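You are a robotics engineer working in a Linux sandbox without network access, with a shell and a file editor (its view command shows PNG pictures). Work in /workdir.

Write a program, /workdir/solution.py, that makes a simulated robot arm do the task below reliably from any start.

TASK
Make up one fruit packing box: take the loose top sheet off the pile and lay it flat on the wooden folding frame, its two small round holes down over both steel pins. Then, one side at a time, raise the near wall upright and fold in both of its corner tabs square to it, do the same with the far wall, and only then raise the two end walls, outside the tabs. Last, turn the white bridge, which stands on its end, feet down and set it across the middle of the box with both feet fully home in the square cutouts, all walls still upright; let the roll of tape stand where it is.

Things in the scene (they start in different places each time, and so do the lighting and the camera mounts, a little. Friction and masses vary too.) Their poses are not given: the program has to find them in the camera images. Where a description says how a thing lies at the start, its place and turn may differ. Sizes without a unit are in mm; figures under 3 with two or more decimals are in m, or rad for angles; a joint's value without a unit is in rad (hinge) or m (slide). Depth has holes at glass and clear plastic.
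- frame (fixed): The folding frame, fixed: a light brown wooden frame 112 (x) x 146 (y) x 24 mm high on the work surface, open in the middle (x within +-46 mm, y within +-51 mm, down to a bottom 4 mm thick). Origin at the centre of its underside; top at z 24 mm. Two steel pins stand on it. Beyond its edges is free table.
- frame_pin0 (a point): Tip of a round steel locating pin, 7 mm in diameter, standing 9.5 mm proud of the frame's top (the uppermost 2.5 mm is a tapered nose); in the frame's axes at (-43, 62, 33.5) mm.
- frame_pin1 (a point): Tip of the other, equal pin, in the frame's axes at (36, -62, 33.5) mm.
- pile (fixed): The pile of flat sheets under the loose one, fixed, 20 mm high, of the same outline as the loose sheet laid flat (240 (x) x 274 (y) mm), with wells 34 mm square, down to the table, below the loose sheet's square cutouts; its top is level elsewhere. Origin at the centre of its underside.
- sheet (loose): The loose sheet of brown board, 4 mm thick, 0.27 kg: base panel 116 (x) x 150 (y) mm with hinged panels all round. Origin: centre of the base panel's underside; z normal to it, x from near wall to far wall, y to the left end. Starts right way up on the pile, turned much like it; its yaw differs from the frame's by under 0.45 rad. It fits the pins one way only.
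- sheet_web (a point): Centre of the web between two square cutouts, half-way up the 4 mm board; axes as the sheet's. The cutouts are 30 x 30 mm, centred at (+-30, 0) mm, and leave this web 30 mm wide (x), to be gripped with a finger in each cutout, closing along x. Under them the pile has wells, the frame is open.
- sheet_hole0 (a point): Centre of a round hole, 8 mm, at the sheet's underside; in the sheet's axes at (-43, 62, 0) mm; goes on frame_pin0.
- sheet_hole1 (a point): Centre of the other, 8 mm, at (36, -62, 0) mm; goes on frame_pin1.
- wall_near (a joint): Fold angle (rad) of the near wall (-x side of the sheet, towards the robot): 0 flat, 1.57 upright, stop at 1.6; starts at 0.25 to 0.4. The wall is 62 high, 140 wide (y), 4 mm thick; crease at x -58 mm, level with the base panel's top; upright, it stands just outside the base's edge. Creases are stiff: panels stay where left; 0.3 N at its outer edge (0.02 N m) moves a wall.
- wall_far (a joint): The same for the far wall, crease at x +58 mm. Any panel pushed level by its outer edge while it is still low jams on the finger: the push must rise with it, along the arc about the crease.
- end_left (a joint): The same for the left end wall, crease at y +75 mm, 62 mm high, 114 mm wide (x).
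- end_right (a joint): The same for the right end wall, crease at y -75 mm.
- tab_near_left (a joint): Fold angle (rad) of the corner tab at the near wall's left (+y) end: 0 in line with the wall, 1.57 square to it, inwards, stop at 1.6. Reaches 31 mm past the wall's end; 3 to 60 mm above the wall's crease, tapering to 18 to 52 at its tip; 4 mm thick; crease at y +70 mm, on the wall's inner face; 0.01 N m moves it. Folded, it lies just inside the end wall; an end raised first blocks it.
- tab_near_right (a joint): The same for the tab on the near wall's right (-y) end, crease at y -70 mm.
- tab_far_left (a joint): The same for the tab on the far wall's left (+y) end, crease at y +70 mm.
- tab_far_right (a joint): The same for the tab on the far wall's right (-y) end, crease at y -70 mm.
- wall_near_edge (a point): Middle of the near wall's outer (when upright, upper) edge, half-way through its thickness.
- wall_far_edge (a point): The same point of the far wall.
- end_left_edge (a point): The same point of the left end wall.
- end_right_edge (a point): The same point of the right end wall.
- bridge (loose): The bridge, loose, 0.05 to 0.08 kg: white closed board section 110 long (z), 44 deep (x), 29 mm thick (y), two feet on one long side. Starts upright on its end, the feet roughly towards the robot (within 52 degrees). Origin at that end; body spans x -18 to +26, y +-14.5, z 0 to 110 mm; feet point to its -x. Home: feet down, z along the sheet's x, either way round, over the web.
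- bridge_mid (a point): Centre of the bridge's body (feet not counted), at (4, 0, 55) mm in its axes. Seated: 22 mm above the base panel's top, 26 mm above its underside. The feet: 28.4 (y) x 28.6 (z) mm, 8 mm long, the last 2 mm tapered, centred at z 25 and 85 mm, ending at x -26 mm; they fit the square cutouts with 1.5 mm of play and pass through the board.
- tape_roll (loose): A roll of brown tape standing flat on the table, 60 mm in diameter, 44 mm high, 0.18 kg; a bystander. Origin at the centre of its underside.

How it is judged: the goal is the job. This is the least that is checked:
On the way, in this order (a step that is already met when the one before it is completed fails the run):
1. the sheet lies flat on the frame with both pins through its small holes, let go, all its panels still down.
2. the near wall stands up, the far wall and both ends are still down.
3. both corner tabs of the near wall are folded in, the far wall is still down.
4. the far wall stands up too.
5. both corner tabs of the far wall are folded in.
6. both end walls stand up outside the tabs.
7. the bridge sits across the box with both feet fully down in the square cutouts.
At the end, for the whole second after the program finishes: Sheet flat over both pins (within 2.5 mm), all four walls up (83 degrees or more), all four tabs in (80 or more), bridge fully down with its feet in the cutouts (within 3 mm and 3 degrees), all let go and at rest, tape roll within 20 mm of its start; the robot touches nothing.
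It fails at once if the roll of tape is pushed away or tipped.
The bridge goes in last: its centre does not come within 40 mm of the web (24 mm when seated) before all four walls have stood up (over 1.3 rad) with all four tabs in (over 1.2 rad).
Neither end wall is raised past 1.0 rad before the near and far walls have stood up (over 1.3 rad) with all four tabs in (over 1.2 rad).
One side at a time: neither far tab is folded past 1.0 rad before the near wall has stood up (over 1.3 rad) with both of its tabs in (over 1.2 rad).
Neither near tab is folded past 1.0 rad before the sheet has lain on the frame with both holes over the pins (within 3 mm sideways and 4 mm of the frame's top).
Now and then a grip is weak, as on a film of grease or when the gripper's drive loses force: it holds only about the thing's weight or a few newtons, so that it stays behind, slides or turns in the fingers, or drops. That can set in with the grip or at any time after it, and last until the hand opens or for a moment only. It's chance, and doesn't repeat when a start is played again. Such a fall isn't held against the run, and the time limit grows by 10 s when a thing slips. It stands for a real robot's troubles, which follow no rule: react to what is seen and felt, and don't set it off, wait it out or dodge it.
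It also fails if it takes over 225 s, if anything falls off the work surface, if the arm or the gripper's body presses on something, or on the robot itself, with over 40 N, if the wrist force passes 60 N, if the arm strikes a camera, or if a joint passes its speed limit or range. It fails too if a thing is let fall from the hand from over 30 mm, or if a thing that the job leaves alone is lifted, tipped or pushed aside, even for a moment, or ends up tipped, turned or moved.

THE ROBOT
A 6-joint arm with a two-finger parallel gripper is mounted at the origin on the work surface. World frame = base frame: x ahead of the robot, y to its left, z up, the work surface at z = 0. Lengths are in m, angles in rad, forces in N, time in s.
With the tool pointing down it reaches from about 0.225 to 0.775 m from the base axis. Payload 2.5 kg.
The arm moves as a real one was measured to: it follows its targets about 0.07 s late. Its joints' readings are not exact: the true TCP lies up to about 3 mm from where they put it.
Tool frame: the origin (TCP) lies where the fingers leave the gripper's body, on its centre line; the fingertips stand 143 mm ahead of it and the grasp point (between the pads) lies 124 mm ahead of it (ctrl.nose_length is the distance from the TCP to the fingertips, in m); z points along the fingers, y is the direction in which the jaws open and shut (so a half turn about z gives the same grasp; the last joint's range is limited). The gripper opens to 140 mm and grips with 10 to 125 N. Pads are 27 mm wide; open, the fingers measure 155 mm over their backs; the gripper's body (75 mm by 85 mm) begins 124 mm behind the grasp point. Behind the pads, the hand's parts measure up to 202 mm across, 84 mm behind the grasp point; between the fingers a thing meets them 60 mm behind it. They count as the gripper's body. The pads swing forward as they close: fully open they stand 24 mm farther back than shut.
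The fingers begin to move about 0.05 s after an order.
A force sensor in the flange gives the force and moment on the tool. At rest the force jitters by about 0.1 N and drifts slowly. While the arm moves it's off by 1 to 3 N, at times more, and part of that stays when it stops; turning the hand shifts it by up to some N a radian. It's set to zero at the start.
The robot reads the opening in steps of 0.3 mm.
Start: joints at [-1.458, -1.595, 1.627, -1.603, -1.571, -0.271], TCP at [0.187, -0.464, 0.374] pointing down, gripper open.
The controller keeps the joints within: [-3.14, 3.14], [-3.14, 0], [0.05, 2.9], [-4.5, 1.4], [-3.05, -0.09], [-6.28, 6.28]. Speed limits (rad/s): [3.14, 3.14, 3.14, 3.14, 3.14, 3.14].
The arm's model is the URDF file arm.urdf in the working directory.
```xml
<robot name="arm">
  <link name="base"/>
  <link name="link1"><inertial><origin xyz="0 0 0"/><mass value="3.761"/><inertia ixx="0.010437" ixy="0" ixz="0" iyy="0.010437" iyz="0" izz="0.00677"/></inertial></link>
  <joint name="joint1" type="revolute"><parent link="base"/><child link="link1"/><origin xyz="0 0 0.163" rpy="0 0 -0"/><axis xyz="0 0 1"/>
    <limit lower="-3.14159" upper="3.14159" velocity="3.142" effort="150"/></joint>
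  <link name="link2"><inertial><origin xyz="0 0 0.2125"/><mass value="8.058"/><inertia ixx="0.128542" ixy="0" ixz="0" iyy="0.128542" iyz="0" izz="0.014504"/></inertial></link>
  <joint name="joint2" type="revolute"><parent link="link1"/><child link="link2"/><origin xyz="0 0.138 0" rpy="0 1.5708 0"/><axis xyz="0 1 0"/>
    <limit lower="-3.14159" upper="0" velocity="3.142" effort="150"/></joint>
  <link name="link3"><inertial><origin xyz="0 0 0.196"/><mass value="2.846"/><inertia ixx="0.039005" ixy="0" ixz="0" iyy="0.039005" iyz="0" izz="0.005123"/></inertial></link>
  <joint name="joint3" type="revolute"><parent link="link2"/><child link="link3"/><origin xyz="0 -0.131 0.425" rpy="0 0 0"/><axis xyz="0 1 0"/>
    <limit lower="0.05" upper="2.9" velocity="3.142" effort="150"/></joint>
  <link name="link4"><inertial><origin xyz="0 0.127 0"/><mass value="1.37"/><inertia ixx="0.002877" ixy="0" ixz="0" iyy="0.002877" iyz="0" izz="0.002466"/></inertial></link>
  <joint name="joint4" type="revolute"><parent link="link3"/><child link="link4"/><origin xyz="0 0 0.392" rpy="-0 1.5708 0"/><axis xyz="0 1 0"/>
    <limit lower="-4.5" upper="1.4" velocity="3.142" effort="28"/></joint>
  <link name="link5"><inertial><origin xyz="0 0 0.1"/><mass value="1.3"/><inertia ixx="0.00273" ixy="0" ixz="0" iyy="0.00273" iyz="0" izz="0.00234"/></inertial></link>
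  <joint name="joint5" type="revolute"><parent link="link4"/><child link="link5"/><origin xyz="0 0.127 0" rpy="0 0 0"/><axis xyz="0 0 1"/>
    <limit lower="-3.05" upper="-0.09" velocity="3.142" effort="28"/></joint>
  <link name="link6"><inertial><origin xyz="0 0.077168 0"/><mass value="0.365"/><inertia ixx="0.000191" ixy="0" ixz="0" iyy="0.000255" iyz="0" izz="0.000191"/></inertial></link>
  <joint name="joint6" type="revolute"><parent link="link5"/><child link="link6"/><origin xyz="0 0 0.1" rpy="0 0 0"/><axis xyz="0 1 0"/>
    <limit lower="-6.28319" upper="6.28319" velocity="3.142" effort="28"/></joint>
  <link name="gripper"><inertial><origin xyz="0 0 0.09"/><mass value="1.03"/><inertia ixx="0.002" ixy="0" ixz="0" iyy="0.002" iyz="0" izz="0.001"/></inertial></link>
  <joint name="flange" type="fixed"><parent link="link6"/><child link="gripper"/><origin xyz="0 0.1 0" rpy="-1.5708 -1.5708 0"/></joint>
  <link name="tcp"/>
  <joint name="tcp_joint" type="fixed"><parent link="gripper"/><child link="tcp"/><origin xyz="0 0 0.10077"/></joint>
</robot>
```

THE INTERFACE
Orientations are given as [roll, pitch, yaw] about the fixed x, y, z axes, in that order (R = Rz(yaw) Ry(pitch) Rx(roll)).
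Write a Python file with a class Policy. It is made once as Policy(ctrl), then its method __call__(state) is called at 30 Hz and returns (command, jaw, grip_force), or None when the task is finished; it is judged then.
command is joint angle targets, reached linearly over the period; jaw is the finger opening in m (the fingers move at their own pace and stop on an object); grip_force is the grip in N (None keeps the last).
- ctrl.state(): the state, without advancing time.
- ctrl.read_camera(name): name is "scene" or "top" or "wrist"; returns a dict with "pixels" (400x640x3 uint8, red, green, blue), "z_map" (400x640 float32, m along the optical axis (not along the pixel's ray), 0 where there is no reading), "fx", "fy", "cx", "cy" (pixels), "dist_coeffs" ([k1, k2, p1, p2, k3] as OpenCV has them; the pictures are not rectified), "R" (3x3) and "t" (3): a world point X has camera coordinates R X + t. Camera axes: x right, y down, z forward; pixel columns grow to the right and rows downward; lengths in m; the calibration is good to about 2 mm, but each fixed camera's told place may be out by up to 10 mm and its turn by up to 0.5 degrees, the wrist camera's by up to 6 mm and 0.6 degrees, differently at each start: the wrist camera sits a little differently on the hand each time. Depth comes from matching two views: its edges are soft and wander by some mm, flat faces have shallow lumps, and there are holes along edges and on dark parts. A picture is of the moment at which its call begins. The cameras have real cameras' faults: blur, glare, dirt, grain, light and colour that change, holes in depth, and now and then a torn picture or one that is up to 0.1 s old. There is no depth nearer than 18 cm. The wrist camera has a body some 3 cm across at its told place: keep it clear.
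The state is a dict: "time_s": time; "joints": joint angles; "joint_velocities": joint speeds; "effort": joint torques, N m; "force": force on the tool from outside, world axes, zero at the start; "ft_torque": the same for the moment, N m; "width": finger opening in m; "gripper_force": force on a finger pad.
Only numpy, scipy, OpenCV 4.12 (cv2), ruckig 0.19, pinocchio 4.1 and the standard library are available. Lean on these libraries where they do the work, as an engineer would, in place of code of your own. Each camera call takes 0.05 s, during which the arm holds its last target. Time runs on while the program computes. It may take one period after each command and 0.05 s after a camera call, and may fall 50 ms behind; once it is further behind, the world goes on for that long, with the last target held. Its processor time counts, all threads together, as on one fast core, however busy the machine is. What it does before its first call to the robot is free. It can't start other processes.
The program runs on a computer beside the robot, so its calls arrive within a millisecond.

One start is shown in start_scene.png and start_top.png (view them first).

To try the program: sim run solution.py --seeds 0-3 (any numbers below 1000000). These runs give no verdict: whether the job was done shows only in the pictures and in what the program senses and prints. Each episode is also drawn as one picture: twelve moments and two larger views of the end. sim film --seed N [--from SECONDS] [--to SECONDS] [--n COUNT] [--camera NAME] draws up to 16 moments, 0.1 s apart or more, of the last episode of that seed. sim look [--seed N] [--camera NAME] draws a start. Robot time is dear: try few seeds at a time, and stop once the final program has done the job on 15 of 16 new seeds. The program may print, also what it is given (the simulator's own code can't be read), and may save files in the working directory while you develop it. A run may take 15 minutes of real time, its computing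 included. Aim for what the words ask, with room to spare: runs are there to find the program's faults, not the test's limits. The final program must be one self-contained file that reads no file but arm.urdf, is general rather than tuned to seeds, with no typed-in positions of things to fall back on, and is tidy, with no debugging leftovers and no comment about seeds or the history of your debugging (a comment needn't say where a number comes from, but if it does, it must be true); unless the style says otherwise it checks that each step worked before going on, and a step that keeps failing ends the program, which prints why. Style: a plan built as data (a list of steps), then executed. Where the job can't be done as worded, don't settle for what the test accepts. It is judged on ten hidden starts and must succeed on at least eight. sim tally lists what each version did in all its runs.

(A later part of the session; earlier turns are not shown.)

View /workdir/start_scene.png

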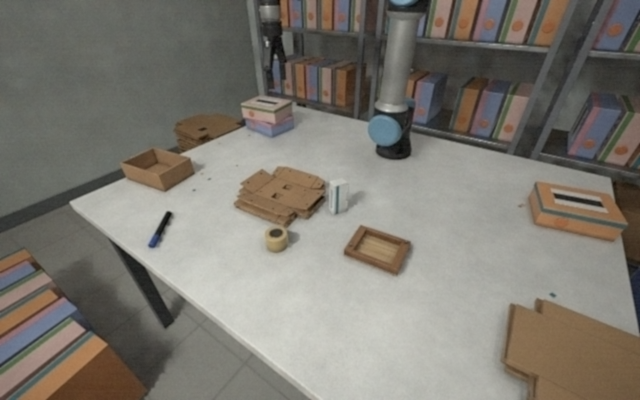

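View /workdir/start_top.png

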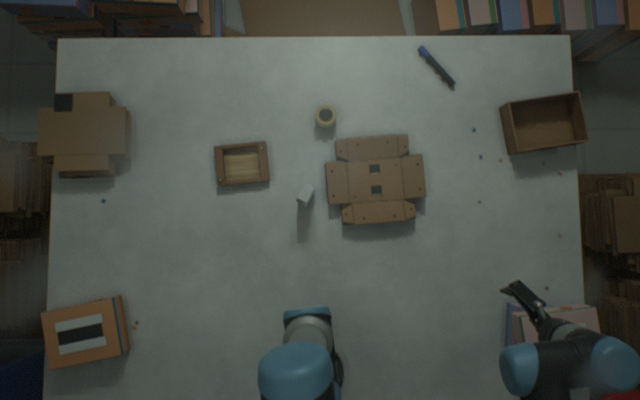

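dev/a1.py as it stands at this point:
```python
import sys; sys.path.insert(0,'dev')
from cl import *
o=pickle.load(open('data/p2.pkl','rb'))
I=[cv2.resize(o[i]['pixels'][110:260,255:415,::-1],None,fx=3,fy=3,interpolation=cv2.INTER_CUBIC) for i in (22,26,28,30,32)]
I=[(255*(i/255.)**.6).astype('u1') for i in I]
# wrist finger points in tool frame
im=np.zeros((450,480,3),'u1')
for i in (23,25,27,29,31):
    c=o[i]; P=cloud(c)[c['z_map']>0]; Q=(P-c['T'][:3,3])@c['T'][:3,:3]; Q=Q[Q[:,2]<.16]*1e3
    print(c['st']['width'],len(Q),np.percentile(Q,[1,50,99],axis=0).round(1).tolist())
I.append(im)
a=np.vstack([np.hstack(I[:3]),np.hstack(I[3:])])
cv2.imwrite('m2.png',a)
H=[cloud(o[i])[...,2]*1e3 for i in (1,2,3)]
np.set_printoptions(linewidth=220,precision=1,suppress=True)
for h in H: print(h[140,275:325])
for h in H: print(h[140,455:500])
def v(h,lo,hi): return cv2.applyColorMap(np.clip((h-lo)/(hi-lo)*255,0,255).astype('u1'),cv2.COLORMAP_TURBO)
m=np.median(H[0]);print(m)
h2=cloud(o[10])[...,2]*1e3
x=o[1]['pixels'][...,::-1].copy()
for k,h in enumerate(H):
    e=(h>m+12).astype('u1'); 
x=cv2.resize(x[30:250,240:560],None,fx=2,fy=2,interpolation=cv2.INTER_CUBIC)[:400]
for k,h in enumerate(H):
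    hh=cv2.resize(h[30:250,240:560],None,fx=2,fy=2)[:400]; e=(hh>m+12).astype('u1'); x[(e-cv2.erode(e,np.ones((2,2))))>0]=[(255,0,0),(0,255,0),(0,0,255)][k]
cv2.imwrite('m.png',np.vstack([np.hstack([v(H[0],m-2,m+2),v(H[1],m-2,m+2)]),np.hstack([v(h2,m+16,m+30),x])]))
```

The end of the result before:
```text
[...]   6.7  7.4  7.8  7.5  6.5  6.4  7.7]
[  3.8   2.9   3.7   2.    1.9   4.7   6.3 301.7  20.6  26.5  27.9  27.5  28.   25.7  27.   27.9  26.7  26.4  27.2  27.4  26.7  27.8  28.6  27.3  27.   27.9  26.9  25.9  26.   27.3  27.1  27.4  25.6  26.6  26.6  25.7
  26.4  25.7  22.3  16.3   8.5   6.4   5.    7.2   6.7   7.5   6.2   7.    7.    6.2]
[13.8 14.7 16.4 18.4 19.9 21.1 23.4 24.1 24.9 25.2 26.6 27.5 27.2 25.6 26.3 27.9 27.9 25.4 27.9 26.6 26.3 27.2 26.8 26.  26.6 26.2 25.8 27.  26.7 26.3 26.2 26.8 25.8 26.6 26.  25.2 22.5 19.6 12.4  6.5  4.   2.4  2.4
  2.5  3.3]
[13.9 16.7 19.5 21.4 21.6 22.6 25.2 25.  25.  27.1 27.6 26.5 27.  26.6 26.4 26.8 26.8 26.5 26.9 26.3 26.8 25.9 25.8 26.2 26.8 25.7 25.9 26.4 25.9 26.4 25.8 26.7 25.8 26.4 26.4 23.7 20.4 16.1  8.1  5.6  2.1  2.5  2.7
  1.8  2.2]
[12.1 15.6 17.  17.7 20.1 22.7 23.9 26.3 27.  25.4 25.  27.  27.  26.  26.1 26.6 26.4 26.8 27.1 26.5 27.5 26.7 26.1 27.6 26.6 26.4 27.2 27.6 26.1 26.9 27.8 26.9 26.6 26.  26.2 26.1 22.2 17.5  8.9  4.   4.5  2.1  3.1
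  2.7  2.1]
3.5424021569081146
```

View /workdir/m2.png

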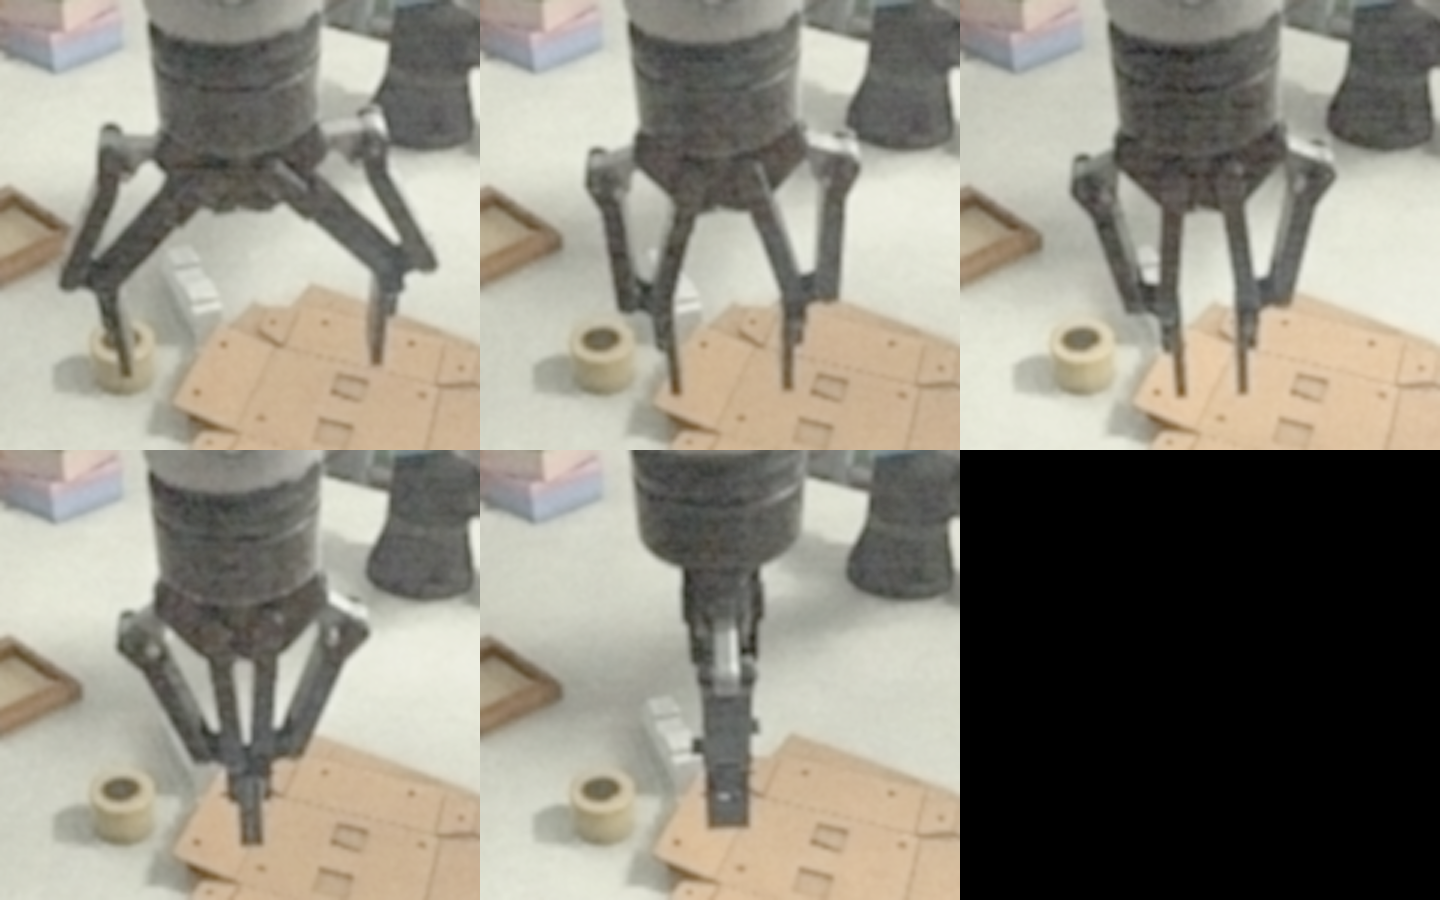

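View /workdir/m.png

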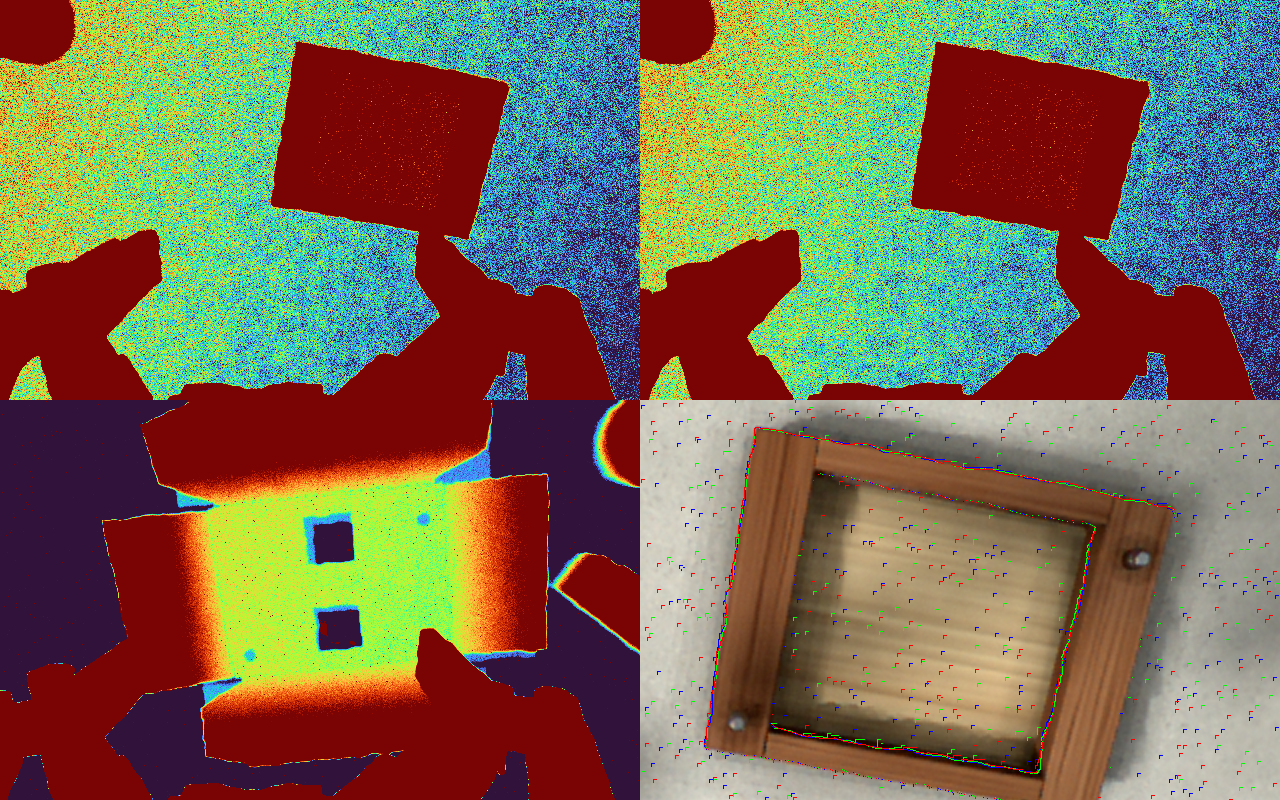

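```bash
cd /workdir; mkdir -p src; cat > src/10_head.py <<'E'
"""Make up a fruit packing box: sheet on the pins, walls and tabs folded, bridge set in.

Things are found in depth alone (the wrist camera's colour picture is often black):
a height-map search gives a first guess, then a solid model is rendered and fitted
to the wrist camera's depth.  The job is the list PLAN at the end of this file; every
step is checked with the camera and repeated if it did not work.

Lengths are in m and angles in rad; poses are 4x4 matrices.
"""
import itertools
from collections import namedtuple

import cv2
import numpy as np
import pinocchio as pin
import ruckig
from scipy.optimize import least_squares
from scipy.spatial.transform import Rotation

cv2.setNumThreads(1)
MM = 1e-3
DEG = np.pi / 180
DT = 1 / 30
inv = np.linalg.inv


class Setback(Exception):
    """A step did not work; it may be tried again."""


# ---------------------------------------------------------------- poses

def shift(x=0.0, y=0.0, z=0.0):
    pose = np.eye(4)
    pose[:3, 3] = x, y, z
    return pose


def turn(x=0.0, y=0.0, z=0.0):
    """Rotation by the rotation vector (x, y, z)."""
    pose = np.eye(4)
    pose[:3, :3] = pin.exp3(np.array([x, y, z], float))
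    return pose


def nudge(six):
    return shift(*six[:3]) @ turn(*six[3:6])


def as_six(pose):
    return np.r_[pose[:3, 3], pin.log3(pose[:3, :3])]


def apply(pose, points):
    return np.asarray(points) @ pose[:3, :3].T + pose[:3, 3]


def yaw_of(pose):
    return np.arctan2(pose[1, 0], pose[0, 0])


def tilt_of(pose):
    return np.arccos(np.clip(pose[2, 2], -1, 1))


def flat(x, y, z, yaw):
    return shift(x, y, z) @ turn(z=yaw)


def between(a, b, share):
    step = as_six(inv(a) @ b) * share
    return a @ nudge(step)


E
cat > src/20_shapes.py <<'E'
# ---------------------------------------------------------------- shapes of things

class Prism:
    """A convex outline (anticlockwise, mm) drawn out from z0 to z1 (mm)."""

    def __init__(self, outline, z0, z1):
        xy = np.array(outline, float) * MM
        edge = np.roll(xy, -1, axis=0) - xy
        out = np.c_[edge[:, 1], -edge[:, 0]] / np.linalg.norm(edge, axis=1)[:, None]
        self.normals = np.vstack([np.c_[out, np.zeros(len(xy))], [0, 0, 1], [0, 0, -1]])
        self.offsets = np.r_[(out * xy).sum(1), z1 * MM, -z0 * MM]
        self.corners = np.array([(x, y, z * MM) for z in (z0, z1) for x, y in xy])

    def distance(self, points):
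        """Lower bound of each point's distance, negative inside."""
        return (points @ self.normals.T - self.offsets).max(1)


def box(x0, x1, y0, y1, z0, z1):
    return Prism([(x0, y0), (x1, y0), (x1, y1), (x0, y1)], z0, z1)


def disc(x, y, radius, z0, z1):
    a = np.arange(12) * np.pi / 6
    return Prism(np.c_[x + radius * np.cos(a), y + radius * np.sin(a)], z0, z1)


def plate_with_cutouts(half_x, half_y, half_cut, height):
    c = half_cut
    return [box(-half_x, half_x, c, half_y, 0, height), box(-half_x, half_x, -half_y, -c, 0, height),
            box(-half_x, -30 - c, -c, c, 0, height), box(30 + c, half_x, -c, c, 0, height),
            box(c - 30, 30 - c, -c, c, 0, height)]


# A scene is a list of parts; a part is a pose and the prisms that move with it.
TABLE = [box(-1500, 1500, -1500, 1500, -10, 0)]
FRAME = [box(-56, -46, -73, 73, 0, 24), box(46, 56, -73, 73, 0, 24), box(-46, 46, 51, 73, 0, 24),
         box(-46, 46, -73, -51, 0, 24), box(-46, 46, -51, 51, 0, 4),
         disc(-43, 62, 3.5, 24, 32.5), disc(36, -62, 3.5, 24, 32.5)]
PILE = plate_with_cutouts(58, 137, 17, 20) + [box(-120, -58, -101, 101, 0, 20), box(58, 120, -101, 101, 0, 20)]
TAPE = [disc(0, 0, 30, 0, 44)]
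FRAME_TOP, PIN_HEIGHT, PILE_TOP = 24 * MM, 9.5 * MM, 20 * MM
BOARD, WALL_HEIGHT, WEB = 4 * MM, 62 * MM, 30 * MM

# The bridge's pose is that of its centre when it stands on its feet: x along it, z up.
BRIDGE = [box(-55, 55, -14.5, 14.5, -22, 22), box(-44.3, -15.7, -14.2, 14.2, -30, -22),
          box(15.7, 44.3, -14.2, 14.2, -30, -22)]
BRIDGE_HALF = np.array([55, 14.5, 22]) * MM
BRIDGE_SEAT = shift(z=26 * MM)
BRIDGE_RESTS = {"feet": shift(z=30 * MM), "end": shift(z=55 * MM) @ turn(y=np.pi / 2),
                "side": shift(z=14.5 * MM) @ turn(x=np.pi / 2), "back": shift(z=22 * MM) @ turn(x=np.pi)}

# A panel's axes: origin on its crease, x out along the panel, z out of its inner face.
Panel = namedtuple("Panel", "parent crease prisms reach span")
BASE = plate_with_cutouts(58, 75, 15, 4)


def wall(yaw, distance, half_width, half_seen):
    return Panel(None, turn(z=yaw) @ shift(distance * MM, 0, BOARD),
                 [box(0, 62, -half_width, half_width, -4, 0)], (20 * MM, 56 * MM), half_seen * MM)


def tab(parent, side):
    outline = [(0, -28.5), (31, -20.5), (31, 13.5), (0, 28.5)]
    if side < 0:
        outline = [(x, -y) for x, y in reversed(outline)]
    return Panel(parent, shift(31.5 * MM, side * 70 * MM) @ turn(z=side * np.pi / 2),
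                 [Prism(outline, -4, 0)], (12 * MM, 28 * MM), 12 * MM)


PANELS = {"wall_near": wall(np.pi, 58, 70, 55), "wall_far": wall(0, 58, 70, 55),
          "end_left": wall(np.pi / 2, 75, 57, 22), "end_right": wall(-np.pi / 2, 75, 57, 22),
          "tab_near_left": tab("wall_near", -1), "tab_near_right": tab("wall_near", 1),
          "tab_far_left": tab("wall_far", 1), "tab_far_right": tab("wall_far", -1)}
WALLS = [name for name, panel in PANELS.items() if panel.parent is None]
TABS = [name for name in PANELS if name not in WALLS]
FRESH_FOLDS = {name: 0.325 if name in WALLS else 0.0 for name in PANELS}


def crease_pose(sheet, folds, name):
    panel = PANELS[name]
    return (panel_pose(sheet, folds, panel.parent) if panel.parent else sheet) @ panel.crease


def panel_pose(sheet, folds, name):
    return crease_pose(sheet, folds, name) @ turn(y=-folds[name])


def sheet_parts(sheet, folds):
    return [(sheet, BASE)] + [(panel_pose(sheet, folds, name), p.prisms) for name, p in PANELS.items()]


def corners_of(parts):
    return np.vstack([apply(pose, prism.corners) for pose, prisms in parts for prism in prisms])


def distance_to(parts, points):
    return np.min([prism.distance(apply(inv(pose), points)) for pose, prisms in parts for prism in prisms], axis=0)


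E
cat > src/30_vision.py <<'E'
# ---------------------------------------------------------------- seeing

class View:
    """A depth picture (0 where unknown) with its pixels' rays and the camera's pose."""

    def __init__(self, depth, rays, lens, pose):
        self.depth, self.rays, self.lens, self.pose = depth, rays, lens, pose

    def cloud(self):
        seen = self.depth > 0
        return apply(self.pose, self.rays[seen] * self.depth[seen, None])

    def window(self, points, margin):
        """Pixel window round the given points in the camera's axes."""
        rows, cols = self.depth.shape
        if points[:, 2].min() < 0.02:
            return slice(0, rows), slice(0, cols)
        pixels = points[:, :2] / points[:, 2:] * self.lens[0] + self.lens[1]
        u0, v0 = np.clip(pixels.min(0) - margin, 0, (cols, rows)).astype(int)
        u1, v1 = np.clip(pixels.max(0) + margin + 1, 0, (cols, rows)).astype(int)
        return slice(v0, v1), slice(u0, u1)

    def cut(self, window, stride):
        """The window's every stride-th pixel, as a view of its own."""
        rows, cols = (slice(w.start, w.stop, stride) for w in window)
        lens = self.lens[0] / stride, (self.lens[1] - (cols.start, rows.start)) / stride
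        return View(self.depth[rows, cols], self.rays[rows, cols], lens, self.pose)

    def render(self, parts):
        """Depth of the parts (1 m where there is none) and which part each pixel shows (-1)."""
        nearness = np.ones(self.depth.shape, np.float32)
        owner = np.full(self.depth.shape, -1)
        slack = 0.02 * self.lens[0][0] + 1
        for index, (pose, prisms) in enumerate(parts):
            local = inv(self.pose) @ pose
            for prism in prisms:
                window = self.window(apply(local, prism.corners), slack)
                x, y = self.rays[window][..., 0], self.rays[window][..., 1]
                normals = prism.normals @ local[:3, :3].T
                offsets = prism.offsets + normals @ local[:3, 3]
                offsets[np.abs(offsets) < 1e-7] = 1e-7
                entry, leave = np.full_like(x, np.inf), nearness[window].copy()
                for (a, b, c), offset in zip((normals / offsets[:, None]).astype(np.float32), offsets):
                    if offset < 0:
                        np.minimum(entry, a * x + b * y + c, out=entry)
                    else:
                        np.maximum(leave, a * x + b * y + c, out=leave)
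                hit = (entry > leave) & np.isfinite(entry)
                nearness[window][hit] = entry[hit]
                owner[window][hit] = index
        return 1 / nearness, owner


def pixel_rays(picture):
    rows, cols = picture["z_map"].shape
    matrix = np.array([[picture["fx"], 0, picture["cx"]], [0, picture["fy"], picture["cy"]], [0, 0, 1]])
    pixels = np.dstack(np.meshgrid(np.arange(cols), np.arange(rows))).reshape(-1, 1, 2).astype(np.float32)
    xy = cv2.undistortPoints(pixels, matrix, np.asarray(picture["dist_coeffs"])).reshape(rows, cols, 2)
    return np.dstack([xy, np.ones((rows, cols), np.float32)])


def told_pose(picture):
    pose = np.eye(4)
    pose[:3, :3], pose[:3, 3] = picture["R"], picture["t"]
    return inv(pose)


def merge(pictures, rays):
    """One view from several pictures taken from the same place."""
    stack = np.array([p["z_map"] for p in pictures])
    depth = stack.sum(0) / np.maximum((stack > 0).sum(0), 1).astype(np.float32)
    p = pictures[-1]
    return View(depth, rays, (np.array([p["fx"], p["fy"]]), np.array([p["cx"], p["cy"]])), told_pose(p))


def grow(mask, pixels):
    return cv2.dilate(mask.astype(np.uint8), np.ones((2 * pixels + 1,) * 2, np.uint8)) > 0


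def blur(image, sigma):
    return cv2.GaussianBlur(image, (0, 0), sigma)


def levelled(cloud):
    """The cloud with heights counted from the table as this camera sees it."""
    sample = cloud[np.abs(cloud[:, 2]) < 0.03][::7]
    terms = np.c_[sample[:, :2], np.ones(len(sample))]
    plane = np.array([0, 0, np.percentile(sample[:, 2], 35)])
    for band in (0.012, 0.008, 0.005, 0.005):
        near = np.abs(sample[:, 2] - terms @ plane) < band
        plane = np.linalg.lstsq(terms[near], sample[near, 2], rcond=None)[0]
    return np.c_[cloud[:, :2], cloud[:, 2] - cloud[:, :2] @ plane[:2] - plane[2]]


CELL = 3 * MM
Match = namedtuple("Match", "score pose")


def outline_from_above(parts):
    """Height map of the parts about their origin, and a mask that takes in a rim round them."""
    half = int(np.abs(corners_of(parts)[:, :2]).max() * 1.3 / CELL) + 6
    x, y = np.mgrid[-half:half + 1, -half:half + 1].astype(np.float32) * np.float32(CELL)
    up = 0.95
    rays = np.dstack([y / up, x / up, np.ones_like(x)])
    camera = shift(z=up) @ turn(z=np.pi / 2) @ turn(x=np.pi)
    view = View(x, rays, (np.full(2, up / CELL), np.full(2, half)), camera)
    depth, owner = view.render(parts)
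    return np.where(owner >= 0, up - depth, 0).astype(np.float32), grow(owner >= 0, 4).astype(np.float32)


def search(cloud, parts, yaws, centre, radius):
    """Best place and yaw of the parts in the cloud's height map, within radius of centre.

    The score is the squared height error as a share of what bare table would give."""
    heights, mask = outline_from_above(parts)
    half, reach = len(heights) // 2, int(radius / CELL)
    size = 2 * (half + reach) + 1
    cells = np.rint((cloud[:, :2] - centre) / CELL).astype(int) + half + reach
    inside = ((cells >= 0) & (cells < size)).all(1)
    index = cells[inside] @ (size, 1)
    count = np.bincount(index, minlength=size * size).reshape(size, size)
    total = np.bincount(index, np.clip(cloud[inside, 2], 0, 1.5 * heights.max()), size * size).reshape(size, size)
    seen, ground = (count > 0).astype(np.float32), (total / np.maximum(count, 1)).astype(np.float32)
    outside = np.hypot(*np.mgrid[-reach:reach + 1, -reach:reach + 1]) > reach
    matches = []
    for yaw in yaws:
        spin = cv2.getRotationMatrix2D((half, half), yaw / DEG, 1)
        h, m = (cv2.warpAffine(image, spin, image.shape) for image in (heights, mask))
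        hidden = (h * h).sum() - cv2.matchTemplate(seen, h * h, cv2.TM_CCORR)
        error = (cv2.matchTemplate(ground * ground, m, cv2.TM_CCORR) - 2 * cv2.matchTemplate(ground, h, cv2.TM_CCORR)
                 + (h * h).sum() - 0.7 * hidden) / (h * h).sum()
        error[outside] = np.inf
        best = np.unravel_index(error.argmin(), error.shape)
        matches.append(Match(error[best], flat(*(centre + (np.array(best) - reach) * CELL), 0, yaw)))
    return min(matches, key=lambda match: match.score)


Fit = namedtuple("Fit", "values agreement")
COARSE, FINE = (4, 4, 4, 4, 2, 2), (4, 4, 4, 2, 2, 2, 1, 1)


def depth_slopes(view, depth, owner, twists):
    """How the rendered depth changes with each parameter, given each part's twist per parameter."""
    points = view.rays * depth[..., None]
    x, y, z = (np.ascontiguousarray(points[..., k]) for k in range(3))
    jumps = [np.diff(depth, axis=1), np.diff(depth, axis=0)]
    scales = [np.float32(f) / depth for f in view.lens[0]]
    for twist in twists:
        tx, ty, tz, wx, wy, wz = (np.append(t, 0).astype(np.float32)[owner] for t in twist.T)
        slope = tz + wx * y - wy * x
        flow_u = (tx + wy * z - wz * y - view.rays[..., 0] * slope) * scales[0]
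        flow_v = (ty + wz * x - wx * z - view.rays[..., 1] * slope) * scales[1]
        # A step in depth moves with its nearer side.
        du = 0.5 * jumps[0] * np.where(jumps[0] > 0, flow_u[:, :-1], flow_u[:, 1:])
        dv = 0.5 * jumps[1] * np.where(jumps[1] > 0, flow_v[:-1], flow_v[1:])
        slope[:, :-1] -= du
        slope[:, 1:] -= du
        slope[:-1] -= dv
        slope[1:] -= dv
        yield slope


def fit(view, model, spread, backdrop, strides=FINE, margin=22):
    """Fit model(values), a list of parts, to the view; the values start at 0 and may be out by spread.

    The agreement is the share of the model's pixels whose depth then fits."""
    spread = np.asarray(spread, float)
    values = np.zeros(len(spread))
    to_camera = inv(view.pose)
    own = [index for index, (_, prisms) in enumerate(model(values)) if prisms is not TABLE]
    window = view.window(apply(to_camera, corners_of([model(values)[index] for index in own])), margin)
    if min(w.stop - w.start for w in window) < 24:
        return Fit(values, 0.0)
    for stride in strides:
        part = view.cut(window, stride)
        parts = model(values)
        depth, owner = part.render(parts + backdrop)
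        twists = np.zeros((len(values), len(parts) + len(backdrop), 6))
        for k, step in enumerate(np.eye(len(values)) * 1e-5):
            for index, ((before, _), (after, _)) in enumerate(zip(parts, model(values + step))):
                twists[k, index] = as_six(to_camera @ after @ inv(before) @ view.pose) / 1e-5
        known = ((part.depth > 0) & ~grow(owner < 0, 2)).astype(np.float32)
        soft = blur(depth, 1.2 / stride)
        cover = blur(known, 1.5)
        used = (slice(None, None, 2),) * 2

        def smooth(image):
            return (blur(image * known, 1.5) / np.maximum(cover, 0.1))[used].ravel()

        error = smooth(part.depth - soft)
        slopes = np.array([smooth(blur(s, 1.2 / stride)) for s in depth_slopes(part, depth, owner, twists)], float)
        steepness = np.hypot(*np.gradient(blur(depth, 1.9)))[used].ravel()
        noise = np.hypot(1.2 * MM * stride, 0.7 * steepness)
        weight = (cover[used].ravel() > 0.5) / noise ** 2 / (1 + (error / noise / 1.5) ** 2)
        values += np.linalg.solve((slopes * weight) @ slopes.T + np.diag(spread ** -2),
                                  slopes @ (weight * error) - values / spread ** 2)
    shown = np.isin(owner, own)[used].ravel() & (cover[used].ravel() > 0.5)
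    return Fit(values, (np.abs(error) < np.hypot(2 * MM, 1.5 * steepness))[shown].sum() / (shown.sum() + 20 / stride ** 2))


LOOSE = [0.01] * 3 + [0.1] * 3


def fit_pose(view, pose, parts_at, backdrop, **options):
    """Fit all six freedoms of a rigid thing; returns its pose and the agreement."""
    found = fit(view, lambda v: parts_at(pose @ nudge(v)), LOOSE, backdrop, **options)
    return pose @ nudge(found.values), found.agreement


def measure_fold(cloud, sheet, folds, name):
    """A panel's fold angle from the points on its inner face, or None if too few are seen."""
    panel = PANELS[name]
    x, along, z = apply(inv(crease_pose(sheet, folds, name)), cloud).T
    radius, angle = np.hypot(x, z), np.arctan2(z, x)
    angle = angle[(np.abs(along) < panel.span) & (radius > panel.reach[0]) & (radius < panel.reach[1])
                  & (angle > -0.35) & (angle < 1.85)]
    counts, edges = np.histogram(angle, np.arange(-0.35, 1.86, 0.02))
    peak = edges[np.convolve(counts, np.ones(5), "same").argmax()] + 0.01
    near = angle[np.abs(angle - peak) < 0.1]
    return float(np.median(near)) if len(near) > 25 else None


E
cat > dev/t1.py <<'E'
import pickle,time,sys
exec(''.join(open(f'src/{n}.py').read() for n in ('10_head','20_shapes','30_vision')))
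np.set_printoptions(precision=2,suppress=True,linewidth=200)
o=pickle.load(open('data/p2.pkl','rb'))
top=merge([o[0]],pixel_rays(o[0])); cl=top.cloud(); cl=levelled(cl[np.hypot(cl[:,0]-.5,cl[:,1])<.55])
I=np.eye(4); res={}
for n,parts,yaws in [('frame',[(I,FRAME)],np.arange(-.8,.81,.1)),('sheet',[(I,PILE)]+sheet_parts(shift(z=.02),FRESH_FOLDS),np.arange(-.8,.81,.1)),('tape',[(I,TAPE)],[0]),('bridge',[(BRIDGE_RESTS['end'],BRIDGE)],np.arange(-1.2,1.3,.2))]:
    t=time.time(); m=search(cl,parts,yaws,np.array([.5,0]),.4); res[n]=m.pose; print(n,m.score,m.pose[:2,3]*1e3,yaw_of(m.pose),time.time()-t)
rays=pixel_rays(o[1])
def getview(i):
    v=merge(o[i:i+3],rays); T=o[i]['T']
    _,ow=v.render([(T,[box(-14,14,70,80,40,120),box(-14,14,-80,-70,40,120)])])
    big=cv2.morphologyEx((v.depth==0).astype('u1'),cv2.MORPH_OPEN,np.ones((15,15),'u1'))
    v.depth[grow(ow>=0,12)|grow(big,5)]=0; return v
def vis(v,parts):
    d,_=v.render(parts); r=(v.depth-blur(d,1.2))*1e3
    im=cv2.applyColorMap(np.clip(r*25+128,0,255).astype('u1'),cv2.COLORMAP_TURBO); im[v.depth==0]=0; return im
ims=[]
for i in (1,4):
    v=getview(i); t=time.time(); m=search(levelled(v.cloud()),[(I,FRAME)],yaw_of(res['frame'])+np.arange(-.15,.16,.05),res['frame'][:2,3],.04); t1=time.time()
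    pa=lambda P:[(P,FRAME),(P,TABLE)]
    P,a=fit_pose(v,m.pose,pa,[],margin=60); print(m.score,as_six(m.pose)*1e3,as_six(P)*1e3,a,t1-t,time.time()-t1)
    P,a=fit_pose(v,P,pa,[],margin=60); print(as_six(P)*1e3,a)
    ims.append(vis(v,pa(P)))
for i in (7,10,13,16):
    v=getview(i); m=search(levelled(v.cloud()),[(I,PILE)]+sheet_parts(shift(z=.02),FRESH_FOLDS),yaw_of(res['sheet'])+np.arange(-.15,.16,.05),res['sheet'][:2,3],.04); t1=time.time()
    def model(x):
        S=m.pose@shift(z=.02)@nudge(x); f={k:FRESH_FOLDS[k]+d for k,d in zip(PANELS,x[6:14])}
        B=S@flat(x[14],x[15],-.02,x[16])
        return sheet_parts(S,f)+[(B,PILE),(B,TABLE)]
    f=fit(v,model,LOOSE+[.1]*8+[.01,.01,.1],[]); print(m.score,as_six(model(f.values)[0][0])*1e3,f.values[6:]*1e3,f.agreement,time.time()-t1)
    ims.append(vis(v,model(f.values)))
cv2.imwrite('m.png',np.vstack([np.hstack(ims[i:i+2]) for i in range(0,len(ims),2)]))
E
OMP_NUM_THREADS=1 python3 dev/t1.py
```

View /workdir/m.png

```text
frame 0.18083325 [ 557. -252.] -0.20000000000000018 0.0698091983795166
sheet 0.0781123 [554. 195.] 0.09999999999999974 0.07332992553710938
tape 0.11826595 [647.   3.] 0.0 0.010094404220581055
bridge 0.15266195 [464. -33.] -0.8 0.04343771934509277
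0.09146285 [ 551. -258.    0.    0.   -0. -150.] [ 550.52 -257.07    2.72    4.45   -1.63 -175.82] 0.9973942176448691 0.04149174690246582 0.0644845962524414
[ 550.52 -257.07    2.72    4.45   -1.62 -175.83] 0.9973955103559469
0.196833 [ 557. -261.    0.    0.   -0. -200.] [ 556.06 -258.62    2.96   -6.08    3.16 -175.6 ] 0.9937150837988827 0.03992033004760742 0.05958080291748047
[ 556.06 -258.62    2.96   -6.06    3.17 -175.65] 0.994173852248893
0.12521337 [551.47 189.95  22.87  -1.88   2.25 107.93] [ -69.46   35.88  -49.33 -144.42   -6.2   -10.06   -1.62    8.47   -5.66   -2.18  -43.53] 0.9866090306817648 0.2374248504638672
0.09663112 [545.46 191.07  22.83   7.92  -3.47 107.76] [ -67.21   33.68  -48.61 -144.27   -4.41   -0.      1.32   -1.89   -4.15   -5.17  -39.32] 0.993921078227039 0.29065632820129395
0.10752808 [546.84 196.84  23.77   2.36 -13.16 106.54] [ -68.36   34.34  -50.49 -145.79   -2.81   12.51   -0.01   -1.44   -5.81   -4.88  -38.01] 0.984203223396307 0.2504146099090576
0.22452661 [540.66 186.79  23.03   7.52  -3.13  59.9 ] [-395.04    0.   -199.4  -421.8    43.65  -25.23    0.      0.     28.87   17.17  158.57] 0.7902512597264594 0.2838013172149658
```

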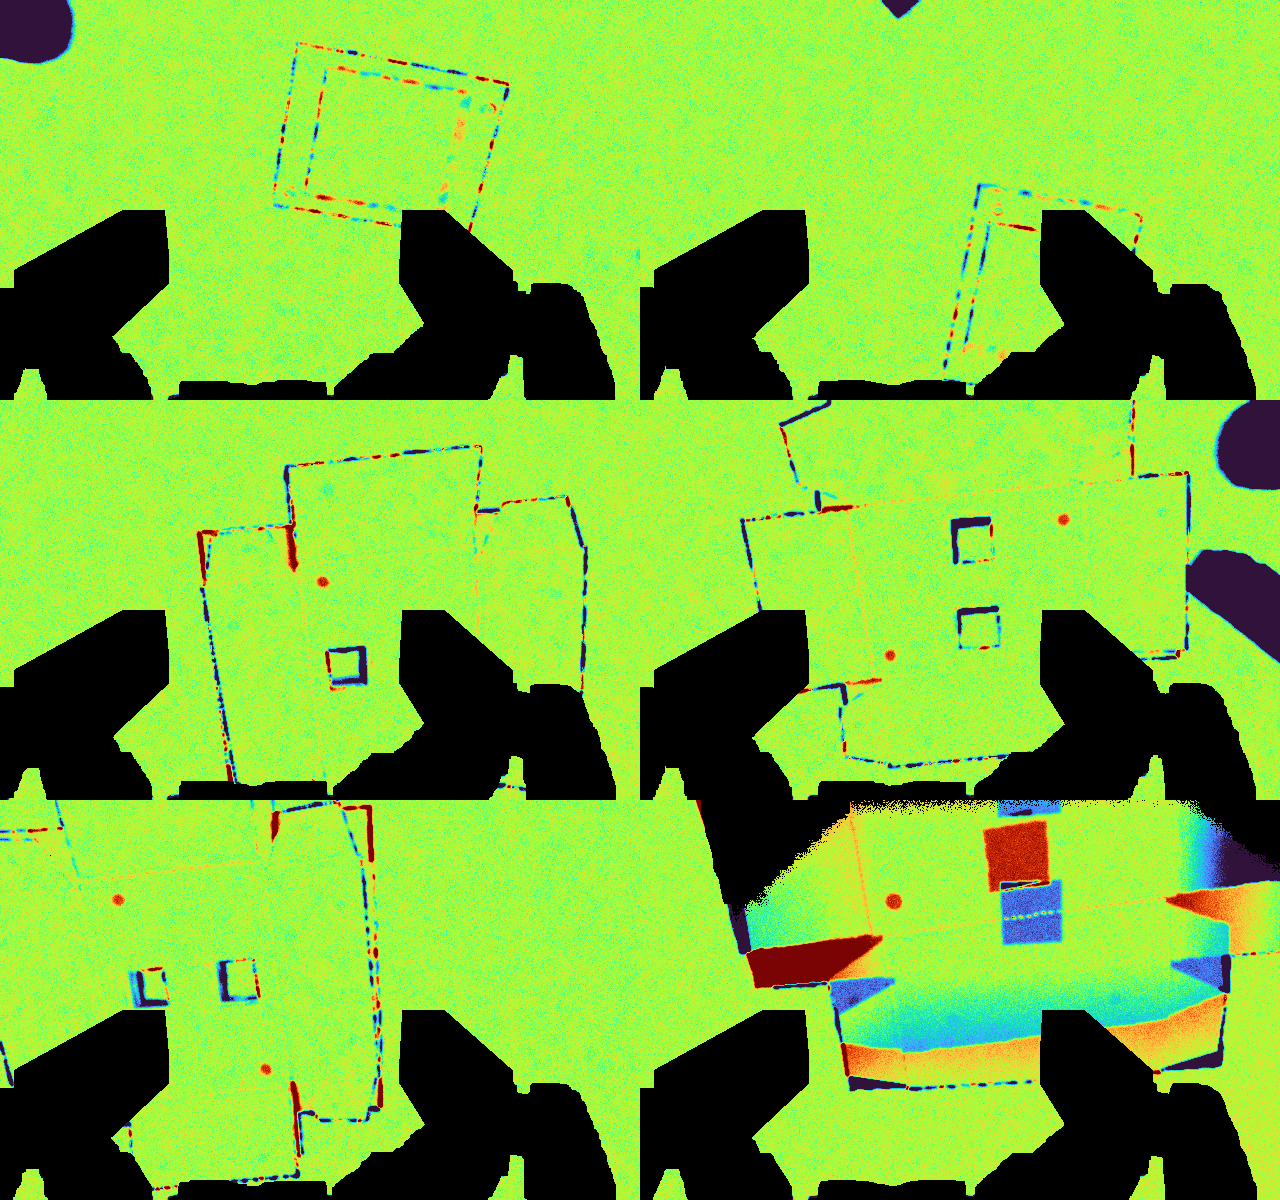

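```bash
cd /workdir; cat >> dev/t1.py <<'E'
ims=[]
for i in (7,10,13):
    v=getview(i); m=search(levelled(v.cloud()),[(I,PILE)]+sheet_parts(shift(z=.02),FRESH_FOLDS),yaw_of(res['sheet'])+np.arange(-.15,.16,.05),res['sheet'][:2,3],.04)
    f=fit(v,model,LOOSE+[.1]*8+[.01,.01,.1],[]); S=model(f.values)[0][0]
    ims.append(apply(inv(S),v.cloud())*1e3)
P=np.vstack(ims); P=P[(abs(P[:,:2])<155).all(1)]; P=P[np.argsort(P[:,2])]
def draw(P,s,W):
    im=np.zeros((W,W,3),'u1'); col=cv2.applyColorMap(np.clip((P[:,2]+21)/30*255,0,255).astype('u1')[:,None],cv2.COLORMAP_TURBO)[:,0]
    u=(W/2-P[:,1]*s).astype(int); w=(W/2-P[:,0]*s).astype(int); k=(u>=0)&(u<W-1)&(w>=0)&(w<W-1)
    for a in (0,1):
        for b in (0,1): im[w[k]+a,u[k]+b]=col[k]
    for cx in (-30,30): cv2.rectangle(im,(int(W/2-15*s),int(W/2-(cx+15)*s)),(int(W/2+15*s),int(W/2-(cx-15)*s)),(255,255,255))
    return im
cv2.imwrite('m.png',np.hstack([draw(P[P[:,2]<1.5],2.6,800),draw(P,7,800)]))
cv2.imwrite('m2.png',np.hstack([cv2.resize(o[10]['pixels'][90:290,260:400,::-1],None,fx=4,fy=4,interpolation=cv2.INTER_CUBIC),cv2.resize(o[13]['pixels'][80:280,100:300,::-1],None,fx=4,fy=4,interpolation=cv2.INTER_CUBIC)]))
E
OMP_NUM_THREADS=1 python3 dev/t1.py >/dev/null
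```

View /workdir/m.png

View /workdir/m2.png

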